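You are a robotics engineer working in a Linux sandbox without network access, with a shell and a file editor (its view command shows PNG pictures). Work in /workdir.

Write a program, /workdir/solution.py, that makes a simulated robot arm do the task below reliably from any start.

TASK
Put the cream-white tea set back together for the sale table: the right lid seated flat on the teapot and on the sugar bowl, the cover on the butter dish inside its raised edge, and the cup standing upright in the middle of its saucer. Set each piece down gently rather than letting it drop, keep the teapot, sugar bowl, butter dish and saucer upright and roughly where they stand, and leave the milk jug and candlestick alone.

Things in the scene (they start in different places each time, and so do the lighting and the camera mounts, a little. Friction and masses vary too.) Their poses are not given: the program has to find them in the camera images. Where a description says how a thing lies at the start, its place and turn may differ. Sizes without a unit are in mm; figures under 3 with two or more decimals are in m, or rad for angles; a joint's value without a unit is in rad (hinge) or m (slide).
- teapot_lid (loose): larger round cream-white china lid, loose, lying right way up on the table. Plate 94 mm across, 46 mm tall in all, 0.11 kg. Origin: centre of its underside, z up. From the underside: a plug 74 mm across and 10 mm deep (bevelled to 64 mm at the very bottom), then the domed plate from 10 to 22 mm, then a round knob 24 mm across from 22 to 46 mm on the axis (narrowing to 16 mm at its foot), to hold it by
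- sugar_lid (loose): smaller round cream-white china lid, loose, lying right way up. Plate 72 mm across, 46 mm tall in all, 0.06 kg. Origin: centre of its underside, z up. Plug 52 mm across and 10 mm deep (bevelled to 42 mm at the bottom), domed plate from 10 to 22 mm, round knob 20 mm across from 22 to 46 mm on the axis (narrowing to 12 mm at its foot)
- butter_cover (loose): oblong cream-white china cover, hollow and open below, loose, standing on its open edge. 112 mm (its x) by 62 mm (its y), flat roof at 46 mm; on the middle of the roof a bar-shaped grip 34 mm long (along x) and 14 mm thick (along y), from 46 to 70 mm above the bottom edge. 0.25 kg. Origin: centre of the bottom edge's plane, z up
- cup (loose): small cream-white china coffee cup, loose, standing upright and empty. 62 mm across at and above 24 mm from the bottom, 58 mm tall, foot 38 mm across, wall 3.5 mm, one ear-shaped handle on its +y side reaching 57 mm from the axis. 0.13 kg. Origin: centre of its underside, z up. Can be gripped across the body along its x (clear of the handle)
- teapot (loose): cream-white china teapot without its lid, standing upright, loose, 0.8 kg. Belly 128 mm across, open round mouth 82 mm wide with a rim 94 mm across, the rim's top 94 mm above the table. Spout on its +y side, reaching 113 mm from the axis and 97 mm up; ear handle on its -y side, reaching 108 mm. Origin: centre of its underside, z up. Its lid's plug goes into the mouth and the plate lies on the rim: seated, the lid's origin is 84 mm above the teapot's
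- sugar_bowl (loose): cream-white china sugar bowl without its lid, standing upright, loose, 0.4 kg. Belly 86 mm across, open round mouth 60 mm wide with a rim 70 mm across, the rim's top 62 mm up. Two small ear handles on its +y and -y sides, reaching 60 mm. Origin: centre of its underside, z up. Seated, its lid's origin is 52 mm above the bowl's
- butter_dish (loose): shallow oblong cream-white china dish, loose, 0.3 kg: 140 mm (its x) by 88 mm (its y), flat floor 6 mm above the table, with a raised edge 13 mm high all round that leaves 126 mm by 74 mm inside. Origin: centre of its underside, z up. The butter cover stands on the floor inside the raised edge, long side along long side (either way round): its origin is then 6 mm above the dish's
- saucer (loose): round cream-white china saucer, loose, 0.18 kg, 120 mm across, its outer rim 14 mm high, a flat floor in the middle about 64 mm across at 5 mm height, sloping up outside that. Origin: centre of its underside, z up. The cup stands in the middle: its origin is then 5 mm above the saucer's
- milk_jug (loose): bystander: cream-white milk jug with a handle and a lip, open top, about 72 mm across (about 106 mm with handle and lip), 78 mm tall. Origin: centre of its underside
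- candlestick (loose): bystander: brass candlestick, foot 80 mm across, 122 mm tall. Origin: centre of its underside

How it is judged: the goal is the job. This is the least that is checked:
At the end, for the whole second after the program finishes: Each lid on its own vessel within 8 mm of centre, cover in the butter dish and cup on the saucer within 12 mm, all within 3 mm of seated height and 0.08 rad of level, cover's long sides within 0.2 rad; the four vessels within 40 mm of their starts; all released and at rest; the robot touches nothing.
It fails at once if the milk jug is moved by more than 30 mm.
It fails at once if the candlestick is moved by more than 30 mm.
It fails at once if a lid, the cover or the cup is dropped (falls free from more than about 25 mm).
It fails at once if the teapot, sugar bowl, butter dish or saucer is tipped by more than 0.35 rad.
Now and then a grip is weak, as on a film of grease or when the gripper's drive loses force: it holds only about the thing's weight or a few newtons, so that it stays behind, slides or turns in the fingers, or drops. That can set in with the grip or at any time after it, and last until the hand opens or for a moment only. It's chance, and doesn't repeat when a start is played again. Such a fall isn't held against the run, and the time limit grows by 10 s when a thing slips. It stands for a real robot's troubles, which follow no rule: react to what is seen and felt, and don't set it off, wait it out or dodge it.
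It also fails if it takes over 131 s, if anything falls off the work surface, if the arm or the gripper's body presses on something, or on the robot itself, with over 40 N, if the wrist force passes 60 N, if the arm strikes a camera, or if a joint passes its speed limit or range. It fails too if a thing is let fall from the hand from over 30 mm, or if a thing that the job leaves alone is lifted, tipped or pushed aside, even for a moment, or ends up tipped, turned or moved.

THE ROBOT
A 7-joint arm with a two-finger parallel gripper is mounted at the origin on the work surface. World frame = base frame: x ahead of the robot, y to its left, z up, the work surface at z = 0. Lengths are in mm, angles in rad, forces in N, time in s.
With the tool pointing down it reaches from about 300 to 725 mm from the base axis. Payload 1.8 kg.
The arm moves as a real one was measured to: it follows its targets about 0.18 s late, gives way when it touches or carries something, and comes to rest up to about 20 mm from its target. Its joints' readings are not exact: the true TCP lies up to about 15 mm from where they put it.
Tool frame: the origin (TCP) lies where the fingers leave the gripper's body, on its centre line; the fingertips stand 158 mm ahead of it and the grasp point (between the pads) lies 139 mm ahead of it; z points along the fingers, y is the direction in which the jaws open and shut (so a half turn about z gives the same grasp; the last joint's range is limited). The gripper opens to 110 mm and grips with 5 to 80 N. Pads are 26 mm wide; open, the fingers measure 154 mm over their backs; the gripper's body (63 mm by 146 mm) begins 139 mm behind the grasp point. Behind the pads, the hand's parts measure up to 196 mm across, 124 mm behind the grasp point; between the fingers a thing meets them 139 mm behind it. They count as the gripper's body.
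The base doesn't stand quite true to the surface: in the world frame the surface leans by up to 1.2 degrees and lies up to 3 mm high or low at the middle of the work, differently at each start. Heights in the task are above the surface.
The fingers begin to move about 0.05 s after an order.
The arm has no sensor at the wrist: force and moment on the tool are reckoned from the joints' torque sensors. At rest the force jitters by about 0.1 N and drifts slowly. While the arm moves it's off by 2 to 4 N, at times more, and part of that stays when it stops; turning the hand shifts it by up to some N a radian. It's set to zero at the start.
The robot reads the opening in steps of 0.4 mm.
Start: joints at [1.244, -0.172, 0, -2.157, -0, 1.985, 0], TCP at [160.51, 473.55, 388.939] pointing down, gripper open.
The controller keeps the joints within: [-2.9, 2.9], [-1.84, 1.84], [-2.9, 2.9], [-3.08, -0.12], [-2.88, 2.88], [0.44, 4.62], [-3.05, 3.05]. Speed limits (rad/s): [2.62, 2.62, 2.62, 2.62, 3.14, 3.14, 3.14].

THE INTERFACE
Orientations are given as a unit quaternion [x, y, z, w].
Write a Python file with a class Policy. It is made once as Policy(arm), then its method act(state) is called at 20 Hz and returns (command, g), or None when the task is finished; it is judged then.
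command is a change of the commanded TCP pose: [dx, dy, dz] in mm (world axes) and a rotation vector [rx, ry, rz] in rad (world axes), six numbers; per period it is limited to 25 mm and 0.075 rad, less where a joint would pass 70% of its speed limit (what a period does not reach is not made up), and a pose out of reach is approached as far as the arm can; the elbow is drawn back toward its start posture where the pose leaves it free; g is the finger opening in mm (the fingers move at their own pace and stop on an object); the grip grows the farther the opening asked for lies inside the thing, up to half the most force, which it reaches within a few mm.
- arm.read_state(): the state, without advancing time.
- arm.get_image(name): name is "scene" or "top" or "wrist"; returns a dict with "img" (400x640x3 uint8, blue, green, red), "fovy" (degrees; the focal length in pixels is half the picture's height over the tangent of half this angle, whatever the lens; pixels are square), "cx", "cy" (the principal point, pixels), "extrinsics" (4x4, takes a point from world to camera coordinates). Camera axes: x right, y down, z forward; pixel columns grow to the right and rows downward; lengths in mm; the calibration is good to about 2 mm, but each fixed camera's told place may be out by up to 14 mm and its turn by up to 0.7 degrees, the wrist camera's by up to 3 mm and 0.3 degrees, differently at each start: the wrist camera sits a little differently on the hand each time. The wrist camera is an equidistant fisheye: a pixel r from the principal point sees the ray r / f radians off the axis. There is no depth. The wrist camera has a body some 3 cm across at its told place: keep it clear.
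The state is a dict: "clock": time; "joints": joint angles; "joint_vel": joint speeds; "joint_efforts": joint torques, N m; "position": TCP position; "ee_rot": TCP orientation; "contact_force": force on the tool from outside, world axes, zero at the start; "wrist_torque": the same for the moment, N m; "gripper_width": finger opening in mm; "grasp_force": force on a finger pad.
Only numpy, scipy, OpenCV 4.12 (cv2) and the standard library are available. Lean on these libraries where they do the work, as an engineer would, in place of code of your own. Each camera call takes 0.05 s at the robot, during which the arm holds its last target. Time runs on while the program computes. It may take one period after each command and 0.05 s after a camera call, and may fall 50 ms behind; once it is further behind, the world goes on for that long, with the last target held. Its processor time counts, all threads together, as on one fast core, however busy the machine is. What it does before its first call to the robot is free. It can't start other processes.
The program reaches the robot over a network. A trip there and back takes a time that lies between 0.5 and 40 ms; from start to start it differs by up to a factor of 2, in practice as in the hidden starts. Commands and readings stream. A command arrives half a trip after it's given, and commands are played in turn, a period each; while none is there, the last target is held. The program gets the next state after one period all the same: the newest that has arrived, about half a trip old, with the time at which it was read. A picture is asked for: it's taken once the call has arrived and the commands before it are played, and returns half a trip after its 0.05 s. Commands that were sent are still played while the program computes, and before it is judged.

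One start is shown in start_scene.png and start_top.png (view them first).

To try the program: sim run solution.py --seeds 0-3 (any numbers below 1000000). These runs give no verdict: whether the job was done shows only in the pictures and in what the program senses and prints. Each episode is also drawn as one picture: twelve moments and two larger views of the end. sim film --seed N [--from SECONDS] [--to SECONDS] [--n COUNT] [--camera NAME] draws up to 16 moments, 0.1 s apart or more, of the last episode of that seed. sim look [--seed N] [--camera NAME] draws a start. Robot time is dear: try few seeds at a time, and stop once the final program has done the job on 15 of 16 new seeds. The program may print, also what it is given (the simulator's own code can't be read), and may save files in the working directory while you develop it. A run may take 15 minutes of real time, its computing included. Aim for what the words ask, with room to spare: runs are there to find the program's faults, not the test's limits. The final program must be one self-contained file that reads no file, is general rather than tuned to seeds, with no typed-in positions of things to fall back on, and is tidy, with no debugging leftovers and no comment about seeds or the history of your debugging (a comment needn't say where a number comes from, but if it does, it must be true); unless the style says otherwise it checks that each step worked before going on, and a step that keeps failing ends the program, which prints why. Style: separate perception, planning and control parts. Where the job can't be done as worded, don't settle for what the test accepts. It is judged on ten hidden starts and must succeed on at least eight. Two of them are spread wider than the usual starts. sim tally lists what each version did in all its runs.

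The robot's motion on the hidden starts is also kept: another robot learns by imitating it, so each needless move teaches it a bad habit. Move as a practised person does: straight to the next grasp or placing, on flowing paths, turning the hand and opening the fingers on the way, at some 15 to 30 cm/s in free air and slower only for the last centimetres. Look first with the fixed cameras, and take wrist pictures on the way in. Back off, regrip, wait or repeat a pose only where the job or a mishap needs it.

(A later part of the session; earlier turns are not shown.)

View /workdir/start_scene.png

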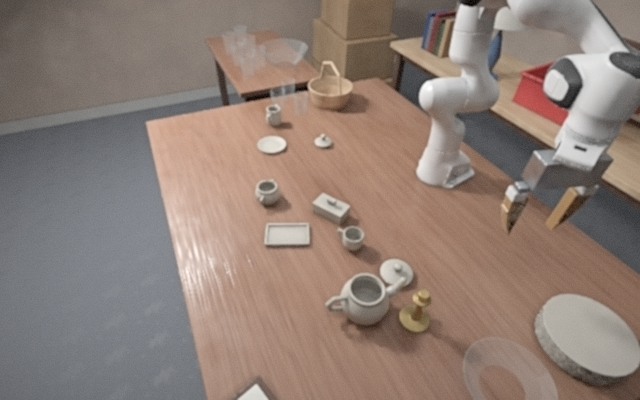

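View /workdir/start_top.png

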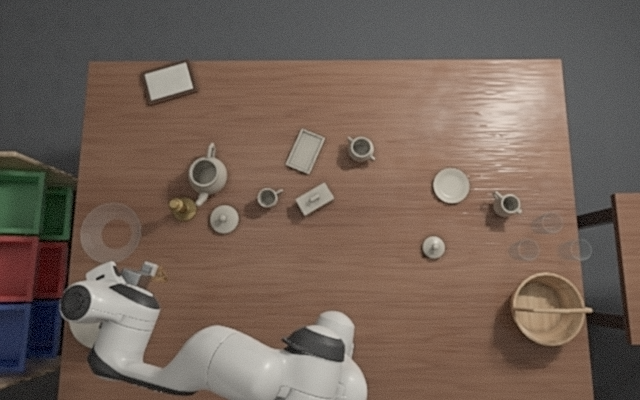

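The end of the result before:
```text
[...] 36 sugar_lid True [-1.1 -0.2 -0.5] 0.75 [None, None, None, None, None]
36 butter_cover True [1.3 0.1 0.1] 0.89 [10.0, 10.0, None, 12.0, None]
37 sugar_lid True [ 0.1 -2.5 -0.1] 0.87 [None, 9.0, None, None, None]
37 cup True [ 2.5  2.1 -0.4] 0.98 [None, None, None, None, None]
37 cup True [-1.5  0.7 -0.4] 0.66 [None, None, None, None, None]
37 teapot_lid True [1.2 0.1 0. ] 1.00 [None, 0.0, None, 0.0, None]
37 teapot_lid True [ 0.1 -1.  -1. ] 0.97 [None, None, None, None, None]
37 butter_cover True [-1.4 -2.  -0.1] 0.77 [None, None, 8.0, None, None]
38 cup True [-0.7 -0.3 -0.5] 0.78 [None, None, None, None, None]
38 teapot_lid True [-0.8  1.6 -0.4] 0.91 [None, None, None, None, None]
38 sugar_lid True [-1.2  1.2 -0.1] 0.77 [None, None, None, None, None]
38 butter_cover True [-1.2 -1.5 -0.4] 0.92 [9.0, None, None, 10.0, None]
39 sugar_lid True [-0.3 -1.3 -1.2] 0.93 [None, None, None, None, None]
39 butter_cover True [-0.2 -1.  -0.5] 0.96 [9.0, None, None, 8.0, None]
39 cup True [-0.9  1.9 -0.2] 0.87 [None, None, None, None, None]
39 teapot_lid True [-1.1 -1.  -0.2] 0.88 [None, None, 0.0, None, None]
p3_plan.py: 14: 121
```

```bash
cd /workdir/dev && python3 show.py 35 fits 0 14.3 | grep -v butter; python3 show.py 35 plot; python3 show.py 35 log 11.2 13.3
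```

View /workdir/dev/a.png

```text
1.42 2 sugar_lid [387.4 196.8   2.5] 0.001 d [11.2 -7.6  2.5] seen 0.85 agr 1.00 [1.6 2.  3.7] cam [-102.  216.  385.]
1.83 3 sugar_lid [385.1 196.3   1.6] 0.001 d [-2.3 -0.6 -0.9] seen 0.73 agr 1.00 [1.5 1.7 3.6] cam [-10. 124. 344.]
2.05 4 sugar_lid [383.9 195.9   1.1] 0.001 d [-1.  -0.2 -0.2] seen 0.81 agr 1.00 [1.3 1.3 2.9] cam [ 31.  82. 315.]
2.27 5 sugar_lid [383.  196.2   1.1] 0.001 d [-0.6  0.2  0.1] seen 0.75 agr 1.00 [0.8 0.8 1.9] cam [ 47.  58. 289.]
4.83 6 sugar_lid [ -0.9  -1.8 -28.7] -0.597 d [-1.9 -1.8 -2.8] seen 0.54 agr 0.96 [0.3 0.4 1.9] cam [ 70.  19. 250.]
4.83 6 sugar_bowl [711.1 -51.8   2.7] 1.309 d [-5.  -6.5  1.6] seen 1.00 agr 0.96 [1.4 1.6 3.2] cam [-70. 135. 363.]
5.15 7 sugar_lid [ -0.9  -1.7 -28.7] -0.597 d [ 0.  0. -0.] seen 0.54 agr 1.00 [0.2 0.2 0.5] cam [ 70.  19. 250.]
5.15 7 sugar_bowl [709.4 -52.7   2.2] 1.309 d [-1.4 -0.7  0.2] seen 1.00 agr 0.96 [1.2 1.3 2.9] cam [  2.  71. 359.]
5.38 8 sugar_lid [ -0.8  -1.8 -28.8] -0.597 d [ 0.1 -0.1 -0. ] seen 0.54 agr 0.88 [0.2 0.2 0.5] cam [ 69.  19. 250.]
5.38 8 sugar_bowl [708.5 -53.1   2. ] 1.309 d [-0.7 -0.3  0.1] seen 0.61 agr 0.98 [1.1 1.2 3.1] cam [ 41.  35. 352.]
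5.54 9 sugar_lid [ -0.8  -1.8 -28.8] -0.597 d [ 0. -0. -0.] seen 0.54 agr 0.96 [0.2 0.2 0.5] cam [ 69.  19. 251.]
5.54 9 sugar_bowl [708.7 -52.7   1.1] 1.309 d [ 0.3  0.5 -0.7] seen 0.33 agr 0.78 [0.9 1.  3.5] cam [ 62.  21. 344.]
6.91 10 sugar_lid [708.7 -49.9  49.5] -0.645 d [-0.2 -0.4  0.4] seen 0.65 agr 0.13 [0.7 1.6 1.7] cam [ 69.  14. 251.]
6.91 10 sugar_lid [718.6 -49.   51.3] -0.646 d [9.6 0.6 2.1] seen 0.73 agr 0.43 [0.5 0.4 3.2] cam [ 59.  13. 249.]
6.91 10 sugar_lid [708.8 -55.7  50.3] -0.645 d [-0.1 -6.2  1.2] seen 0.69 agr 0.91 [0.3 0.3 1.2] cam [ 69.  20. 250.]
8.39 12 teapot_lid [ 525.4 -141.2   -0.4] -0.0 d [-1.5  0.9 -1.5] seen 0.79 agr 1.00 [1.1 1.  2.4] cam [102.  21. 310.]
8.61 13 teapot_lid [ 525.4 -140.4   -0.2] -0.0 d [0.2 0.6 0.1] seen 0.73 agr 1.00 [0.8 0.8 1.7] cam [ 76.   3. 291.]
10.62 14 teapot_lid [ -0.8  -2.  -25.6] 0.196 d [-1.1 -2.  -0.7] seen 0.56 agr 1.00 [0.3 0.3 1.4] cam [ 69.  19. 247.]
10.62 14 teapot [ 508.1 -395.     0.2] 2.705 d [1.5 1.  1.6] seen 1.00 agr 0.96 [1.2 1.4 2.6] cam [ 31. 150. 328.]
10.99 15 teapot_lid [ -0.7  -2.1 -25.7] 0.196 d [ 0.1 -0.1 -0.1] seen 0.58 agr 0.96 [0.2 0.2 0.5] cam [ 69.  19. 247.]
10.99 15 teapot [ 505.6 -395.5    0.4] 2.705 d [-2.  -0.2  1. ] seen 0.83 agr 0.89 [1.4 1.4 3.1] cam [ 31.  47. 366.]
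11.16 16 teapot_lid [ -0.6  -2.1 -25.8] 0.196 d [ 0.1 -0.1 -0.1] seen 0.58 agr 1.00 [0.2 0.2 0.5] cam [ 69.  19. 247.]
11.16 16 teapot [ 504.9 -395.7    0.5] 2.705 d [-0.3 -0.   0.4] seen 0.57 agr 0.93 [1.4 1.4 3.6] cam [ 47.   3. 373.]
11.38 17 teapot_lid [ -0.6  -2.2 -25.9] 0.196 d [ 0.  -0.  -0.1] seen 0.60 agr 0.97 [0.2 0.2 0.5] cam [ 69.  19. 248.]
12.84 18 teapot_lid [ 508.1 -391.8   81.2] -0.626 d [ 0.  -0.3  0.2] seen 0.65 agr 0.23 [1.  1.2 1.6] cam [ 59. -39. 248.]
12.84 18 teapot_lid [ 521.9 -403.5   84.9] -0.626 d [ 13.9 -12.    3.9] seen 0.75 agr 0.36 [0.3 0.5 2.8] cam [ 45. -27. 244.]
12.84 18 teapot_lid [ 501.2 -397.9   81.3] -0.626 d [-6.9 -6.3  0.2] seen 0.69 agr 1.00 [0.3 0.3 0.9] cam [ 66. -33. 248.]
11.28 [ 506.7 -394.6  137.8] [ 498.4 -373.9  150.3] e [-3.4  5.4 -0. ] [ 0.2 -0.3  0.8] trim [-1.1  1.4  0. ] F [-1.   4.  -1.3] g 10.0 w 18.1 gf 32.4 
11.32 [ 506.7 -394.6  133. ] [ 501.1 -381.7  148.7] e [-2.9  5.8  1.6] [ 0.2 -0.3  0.8] trim [-1.4  2.1  0.2] F [-1.4  1.9 -0.2] g 10.0 w 18.1 gf 32.4 
11.38 [ 506.7 -394.5  124.5] [ 503.2 -388.   146.2] e [-0.5  5.4  4.8] [ 0.1 -0.6  0.4] trim [-1.8  3.8  1.4] F [-1.8  1.   0. ] g 10.0 w 18.1 gf 32.4 
11.49 [ 506.7 -394.5  124.2] [ 503.4 -394.2  137. ] e [1.1 4.4 5.4] [-0.  -0.8  0.2] trim [-1.7  4.3  2.1] F [-2.4  2.1 -0.9] g 10.0 w 18.1 gf 32.4 
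11.54 [ 506.7 -394.5  124.2] [ 502.8 -394.4  132.8] e [2.7 2.3 6.1] [-0.2 -0.9  0.1] trim [-1.3  4.6  2.8] F [-2.4  1.9 -2.6] g 10.0 w 18.1 gf 32.4 
11.59 [ 506.6 -394.5  124.2] [ 503.  -394.4  129.3] e [3.1 1.1 5.7] [-0.2 -1.   0. ] trim [-0.9  4.8  3.5] F [-2.4  1.6 -1. ] g 10.0 w 18.1 gf 32.4 
11.64 [ 506.6 -394.5  121.7] [ 504.1 -394.4  126.5] e [2.2 0.5 5. ] [-0.1 -0.9 -0.1] trim [-0.7  4.8  4.2] F [-3.1  2.1 -1.6] g 10.0 w 18.1 gf 32.4 
11.69 [ 506.6 -394.5  119.7] [ 505.2 -393.7  124.5] e [ 1.3 -0.5  4.3] [-0.  -0.7 -0.2] trim [-0.5  4.8  4.7] F [-2.8  2.1 -0.5] g 10.0 w 18.1 gf 32.4 
11.74 [ 506.6 -394.5  118. ] [ 506.2 -392.8  123.3] e [ 0.4 -1.5  3.5] [-0.  -0.6 -0.3] trim [-0.4  4.6  5.1] F [-3.   2.1 -1.4] g 10.0 w 18.1 gf 32.4 
11.79 [ 506.6 -394.5  116.2] [ 507.1 -392.1  122.8] e [-0.5 -2.3  2.7] [-0.  -0.5 -0.3] trim [-0.5  4.3  5.5] F [-2.3  2.  -1.1] g 10.0 w 18.1 gf 32.4 
11.84 [ 506.6 -394.5  114.5] [ 507.9 -391.7  122.3] e [-1.2 -2.8  1.7] [-0.  -0.4 -0.4] trim [-0.6  3.9  5.7] F [-2.1  2.5 -0.1] g 10.0 w 18.1 gf 32.4 
11.89 [ 506.6 -394.5  112.7] [ 508.4 -391.6  121.8] e [-1.8 -2.9  0.8] [-0.  -0.3 -0.4] trim [-0.9  3.6  5.8] F [-1.9  3.2  0.3] g 10.0 w 18.1 gf 32.4 
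11.94 [ 506.6 -394.5  111. ] [ 508.5 -391.7  120.9] e [-1.9 -2.8  0.1] [-0.  -0.2 -0.4] trim [-1.1  3.2  5.8] F [-1.8  2.6  0.5] g 10.0 w 18.1 gf 32.4 
11.99 [ 506.6 -394.5  109.2] [ 508.3 -392.   119.9] e [-1.7 -2.5 -0.5] [-0.  -0.1 -0.3] trim [-1.3  2.9  5.7] F [-1.7  2.9 -0.6] g 10.0 w 18.1 gf 32.4 Y
12.04 [ 506.6 -394.5  107.5] [ 507.8 -392.4  118.6] e [-1.1 -2.2 -1. ] [-0.  -0.1 -0.3] trim [-1.5  2.6  5.7] F [-1.3  3.2  0.2] g 10.0 w 18.1 gf 32.4 Y
12.09 [ 506.6 -394.5  105.7] [ 507.1 -392.8  117.1] e [-0.5 -1.7 -1.2] [-0.1 -0.  -0.2] trim [-1.5  2.4  5.7] F [-1.5  3.4 -0.3] g 10.0 w 18.1 gf 32.4 Y
12.14 [ 506.6 -394.5  104. ] [ 506.5 -393.2  115.4] e [ 0.2 -1.4 -1.3] [-0.1  0.  -0.1] trim [-1.5  2.2  5.7] F [-1.9  2.6 -0.7] g 10.0 w 18.1 gf 32.4 Y
12.19 [ 506.6 -394.5  102.2] [ 505.9 -393.5  113.5] e [ 0.7 -1.1 -1.2] [-0.1  0.1 -0. ] trim [-1.4  2.1  5.7] F [-2.2  2.7 -0.5] g 10.0 w 18.1 gf 32.4 Y
12.24 [ 506.6 -394.5  100.5] [ 505.6 -393.7  111.7] e [ 1.1 -0.9 -1.1] [-0.2  0.1  0. ] trim [-1.3  2.   5.7] F [-1.8  2.8 -0.2] g 10.0 w 18.1 gf 32.4 Y
12.29 [ 506.6 -394.5   98.7] [ 505.5 -393.7  109.7] e [ 1.2 -0.8 -0.9] [-0.2  0.1  0. ] trim [-1.1  1.9  5.7] F [-2.3  2.9 -0.1] g 10.0 w 18.1 gf 32.4 Y
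12.34 [ 506.6 -394.5   97. ] [ 505.6 -393.6  107.8] e [ 1.  -0.9 -0.7] [-0.2  0.1  0. ] trim [-1.   1.8  5.7] F [-1.8  3.9  0.8] g 10.0 w 18.1 gf 32.4 Y
12.39 [ 506.6 -394.5   95.2] [ 506.  -393.6  106.7] e [ 0.6 -0.9 -1.4] [-0.2  0.2  0. ] trim [-0.9  1.7  5.7] F [-2.8  4.   6.8] g 10.0 w 18.1 gf 33.2 Y
12.44 [ 506.3 -393.7  104.7] [ 506.3 -393.7  106.7] e [ 0.3 -0.8 -3.1] [-0.2  0.2  0. ] trim [-0.9  1.6  5.7] F [-2.8  5.   5. ] g 14.5 w 18.1 gf 32.5 Y
12.49 [ 506.3 -393.7  104.7] [ 506.8 -393.8  106.7] e [-0.4  0.1 -2. ] [-0.3  0.3  0. ] trim [-0.9  1.6  5.7] F [-3.2  4.5  4.8] g 19.0 w 18.1 gf 32.4 Y
12.54 [ 506.3 -393.7  104.7] [ 507.2 -393.8  106.7] e [-0.8  0.1 -2. ] [-0.3  0.4  0. ] trim [-0.9  1.6  5.7] F [-3.5  4.1  5.7] g 23.5 w 17.4 gf 41.3 Y
12.59 [ 506.3 -393.7  104.7] [ 507.2 -393.8  106.7] e [-0.9  0.1 -2.1] [-0.3  0.4  0. ] trim [-0.9  1.6  5.7] F [-2.5  3.8  3.7] g 28.0 w 18.5 gf 27.6 Y
12.64 [ 506.3 -393.7  104.7] [ 507.2 -393.8  106.8] e [-0.9  0.  -2.1] [-0.2  0.4 -0.1] trim [-0.9  1.6  5.7] F [-2.6  3.6  4.2] g 35.3 w 21.2 gf 7.9 Y
12.69 [ 506.3 -393.7  104.7] [ 507.5 -393.5  106.8] e [-1.1 -0.2 -2.1] [-0.2  0.4 -0.1] trim [-0.9  1.6  5.7] F [-1.5  4.8  3.9] g 42.7 w 24.9 gf 1.2 Y
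12.74 [ 506.3 -393.7  104.7] [ 508.1 -392.8  106.9] e [-1.8 -1.  -2.2] [-0.3  0.4 -0.2] trim [-0.9  1.6  5.7] F [-1.6  4.1  3. ] g 50.0 w 30.2 gf 1.3 Y
12.79 [ 506.3 -393.7  104.7] [ 508.8 -391.9  106.9] e [-2.4 -1.8 -2.2] [-0.3  0.5 -0.3] trim [-0.9  1.6  5.7] F [-1.5  3.7  3.5] g 50.0 w 36.7 gf 1.4 Y
12.84 [ 510.5 -389.9  108.4] [ 509.5 -391.1  107. ] e [-4.1 -3.8 -2.3] [-0.4  0.6 -0.5] trim [-0.9  1.6  5.7] F [-0.6  4.6  3.3] g 50.0 w 43.8 gf 0.7 
12.96 [ 510.5 -389.9  110.6] [ 510.9 -389.4  107. ] e [-0.4 -0.5 -0. ] [-0.5  0.6 -0.5] trim [-0.9  1.5  5.7] F [0.1 2.2 2.5] g 50.0 w 49.5 gf 0.8 
13.01 [ 510.5 -389.9  114.9] [ 511.1 -389.3  107. ] e [-0.6 -0.6 -0.1] [-0.5  0.6 -0.6] trim [-1.   1.4  5.7] F [0.1 2.4 2.4] g 50.0 w 49.9 gf 0.7 
13.06 [ 510.5 -389.9  121. ] [ 511.4 -389.2  107.2] e [-0.9 -0.7 -0.2] [-0.4  0.6 -0.6] trim [-1.1  1.4  5.7] F [-1.3  2.1  1.8] g 50.0 w 49.9 gf 0.6 
13.11 [ 510.5 -389.9  128.9] [ 512.  -389.2  107.7] e [-1.5 -0.7 -0.2] [-0.4  0.6 -0.7] trim [-1.3  1.3  5.7] F [-2.   2.6 -0.6] g 50.0 w 49.9 gf 0.2 
13.16 [ 510.5 -389.9  137.3] [ 512.5 -389.3  108.8] e [-2.  -0.6 -0.1] [-0.2  0.6 -0.8] trim [-1.6  1.2  5.7] F [-1.1  2.5 -0.7] g 50.0 w 49.9 gf 0.0 
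13.21 [ 510.4 -389.9  144.1] [ 512.7 -389.5  110.9] e [-2.2 -0.4  0. ] [-0.1  0.6 -0.8] trim [-1.8  1.1  5.7] F [-3.   2.5 -1.3] g 50.0 w 49.9 gf 0.0 
13.26 [ 509.5 -389.5  149. ] [ 512.5 -389.5  114.3] e [-2.1 -0.4  0.1] [-0.   0.4 -0.8] trim [-2.1  1.1  5.7] F [-2.7  3.2 -1.4] g 50.0 w 49.9 gf 0.0
```

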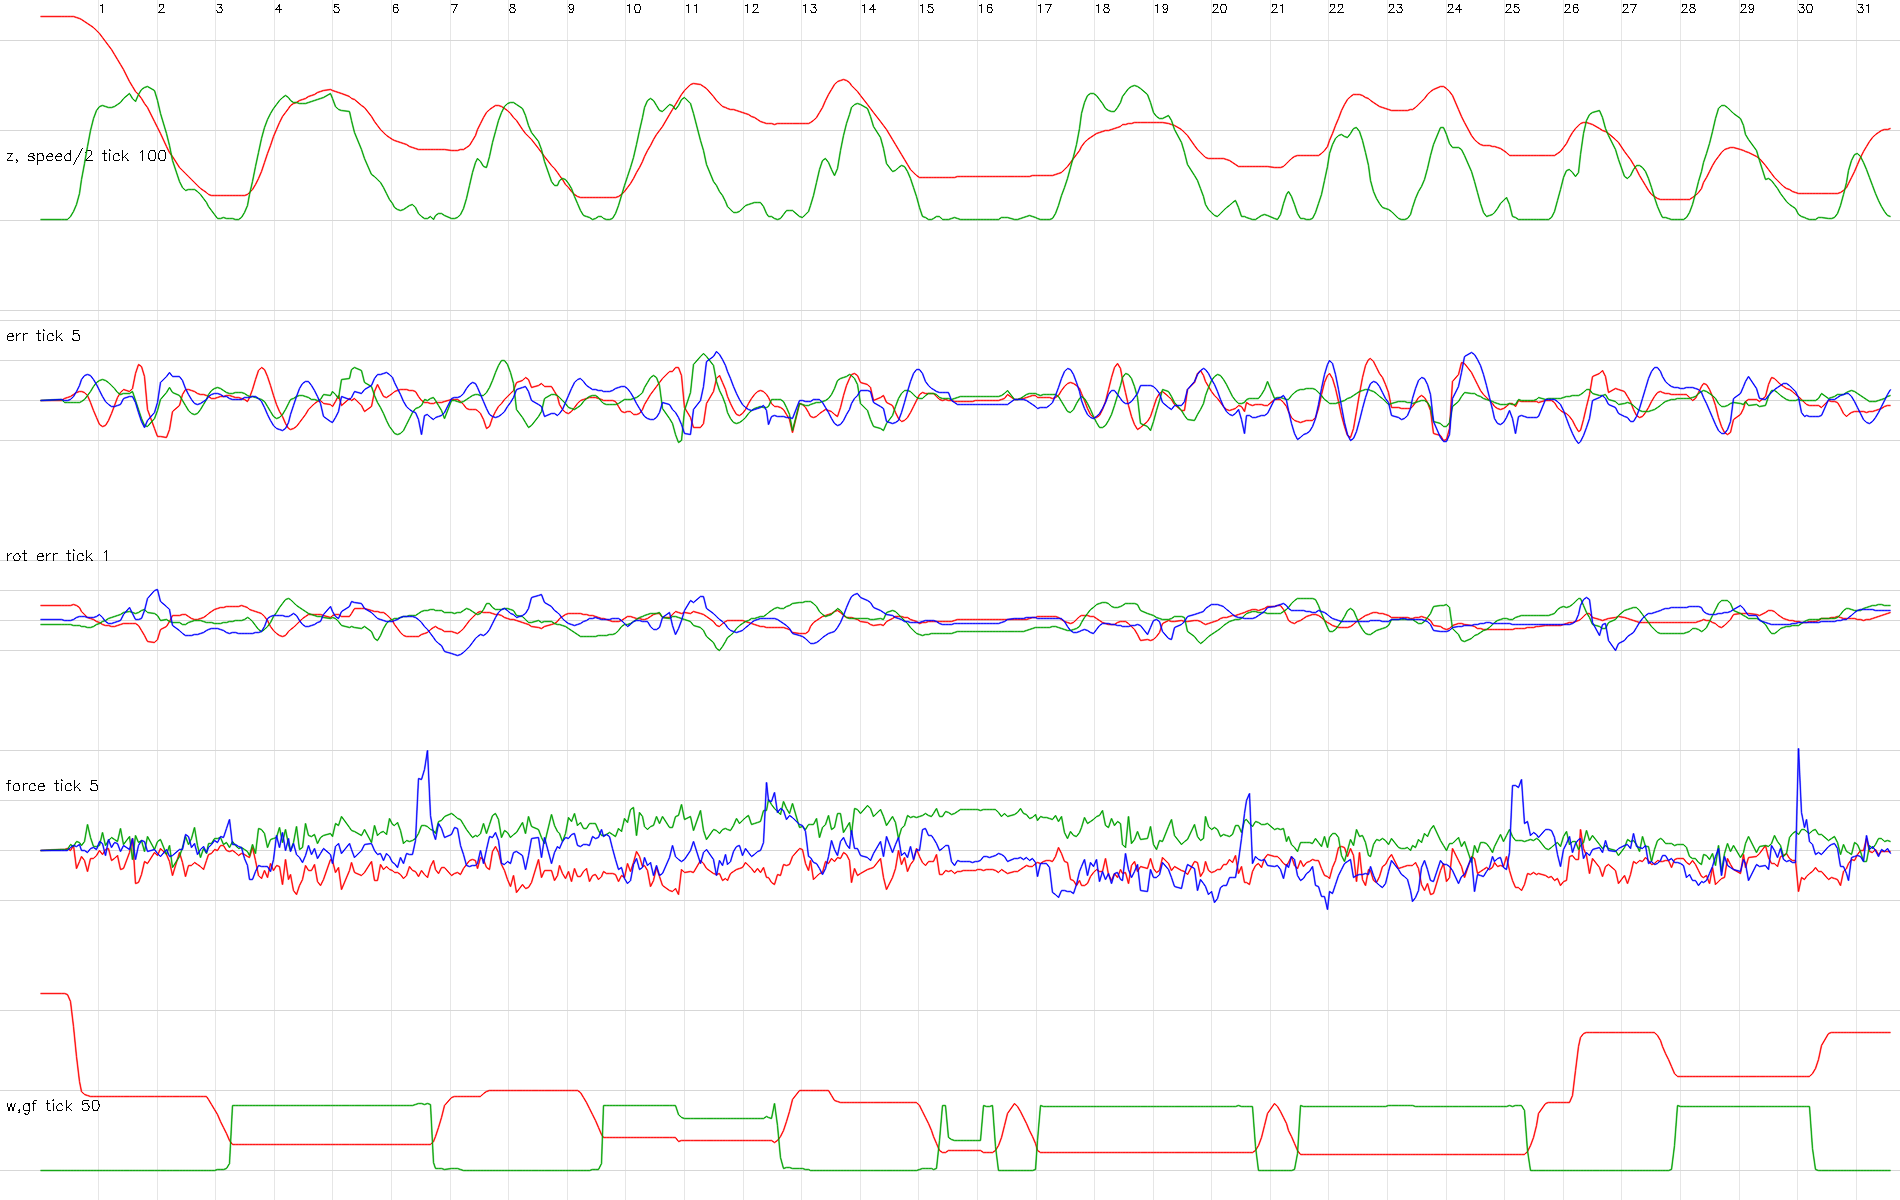

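```bash
cd /workdir/dev && python3 - <<'E'
import pickle,numpy as np
for n in [24,25,26]+list(range(30,40)):
    D=pickle.load(open(f'runs/s{n}.pkl','rb'));L=D['log'];out=[]
    for i,(a,b) in enumerate(zip(L,L[1:])):
        if a['held'] and not b['held']:
            g=[f['pose'] for f in D['fits'] if f['name']==a['held'] and f['pose'][0]<100 and f['agr']>.6 and D['shots'][f['k']]['t']<b['st']['clock']]
            out.append('%s gf%.1f mv%.1f w%.1f z%.1f'%(a['held'][:5],max(l['st']['grasp_force'] for l in L[i+1:i+4]),np.linalg.norm(L[i+2]['hand'][:2,3]-L[i-8]['hand'][:2,3]),L[i-12]['st']['gripper_width'],g[-1][2] if g else 0))
    print(n,' | '.join(sorted(out)))
E
```

```text
24 butte gf0.0 mv143.9 w11.7 z-49.8 | sugar gf0.0 mv116.3 w15.9 z-25.7
25 butte gf0.0 mv0.8 w11.7 z-55.1 | cup gf0.0 mv1.5 w59.0 z-26.3 | sugar gf0.0 mv0.8 w15.9 z-26.4 | teapo gf0.0 mv1.6 w20.0 z-27.8
26 butte gf0.0 mv1.1 w11.7 z-57.4 | butte gf0.0 mv3.2 w11.7 z-48.3 | cup gf0.0 mv0.4 w58.6 z-23.1 | sugar gf0.0 mv1.3 w15.9 z-26.3 | teapo gf0.0 mv1.5 w20.0 z-27.8
30 butte gf0.3 mv1.2 w11.7 z-50.1 | cup gf0.0 mv1.1 w59.3 z-22.1 | sugar gf0.0 mv1.9 w15.9 z-26.2 | teapo gf0.0 mv3.9 w20.0 z-24.6
31 butte gf0.0 mv1.9 w11.7 z-52.3 | cup gf0.0 mv1.8 w58.6 z-21.7 | sugar gf0.0 mv1.8 w12.9 z-26.7 | teapo gf0.0 mv2.2 w19.7 z-24.9
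32 butte gf0.0 mv1.7 w11.7 z-48.5 | cup gf0.0 mv2.0 w59.3 z-20.8 | sugar gf0.0 mv1.2 w15.9 z-24.1 | teapo gf0.0 mv0.3 w20.0 z-24.8
33 butte gf0.0 mv3.0 w11.7 z-49.7 | cup gf0.0 mv0.7 w59.3 z-23.4 | sugar gf0.0 mv0.6 w15.9 z-26.9 | teapo gf0.0 mv0.9 w20.0 z-27.9
34 
35 butte gf0.0 mv0.7 w9.4 z-64.3 | butte gf0.0 mv1.2 w12.1 z0.0 | butte gf0.0 mv2.8 w11.0 z-52.5 | cup gf0.0 mv1.9 w58.6 z-21.8 | sugar gf0.8 mv2.1 w15.9 z-28.8 | teapo gf0.8 mv6.5 w18.1 z-25.9
36 butte gf0.0 mv0.7 w11.0 z-51.0 | cup gf0.0 mv0.4 w59.0 z-23.6 | sugar gf0.0 mv0.0 w14.7 z0.0 | sugar gf0.0 mv0.4 w12.9 z-28.1 | teapo gf0.0 mv1.0 w20.0 z-25.2
37 butte gf0.2 mv2.8 w11.0 z-50.5 | cup gf0.0 mv0.8 w58.2 z-22.6 | cup gf0.0 mv4.1 w59.7 z0.0 | sugar gf0.0 mv0.8 w15.9 z-26.8 | teapo gf0.0 mv1.6 w17.4 z-26.3 | teapo gf0.0 mv3.3 w21.2 z0.0
38 butte gf0.0 mv1.4 w11.7 z-53.9 | cup gf0.0 mv1.1 w60.1 z-22.8 | sugar gf0.0 mv1.9 w15.9 z-25.4 | teapo gf0.0 mv2.6 w20.0 z-25.7
39 butte gf0.0 mv0.7 w11.7 z-48.5 | cup gf0.0 mv2.1 w59.7 z-22.9 | sugar gf0.0 mv1.1 w15.9 z-24.9 | teapo gf0.0 mv1.7 w20.0 z-25.5
```

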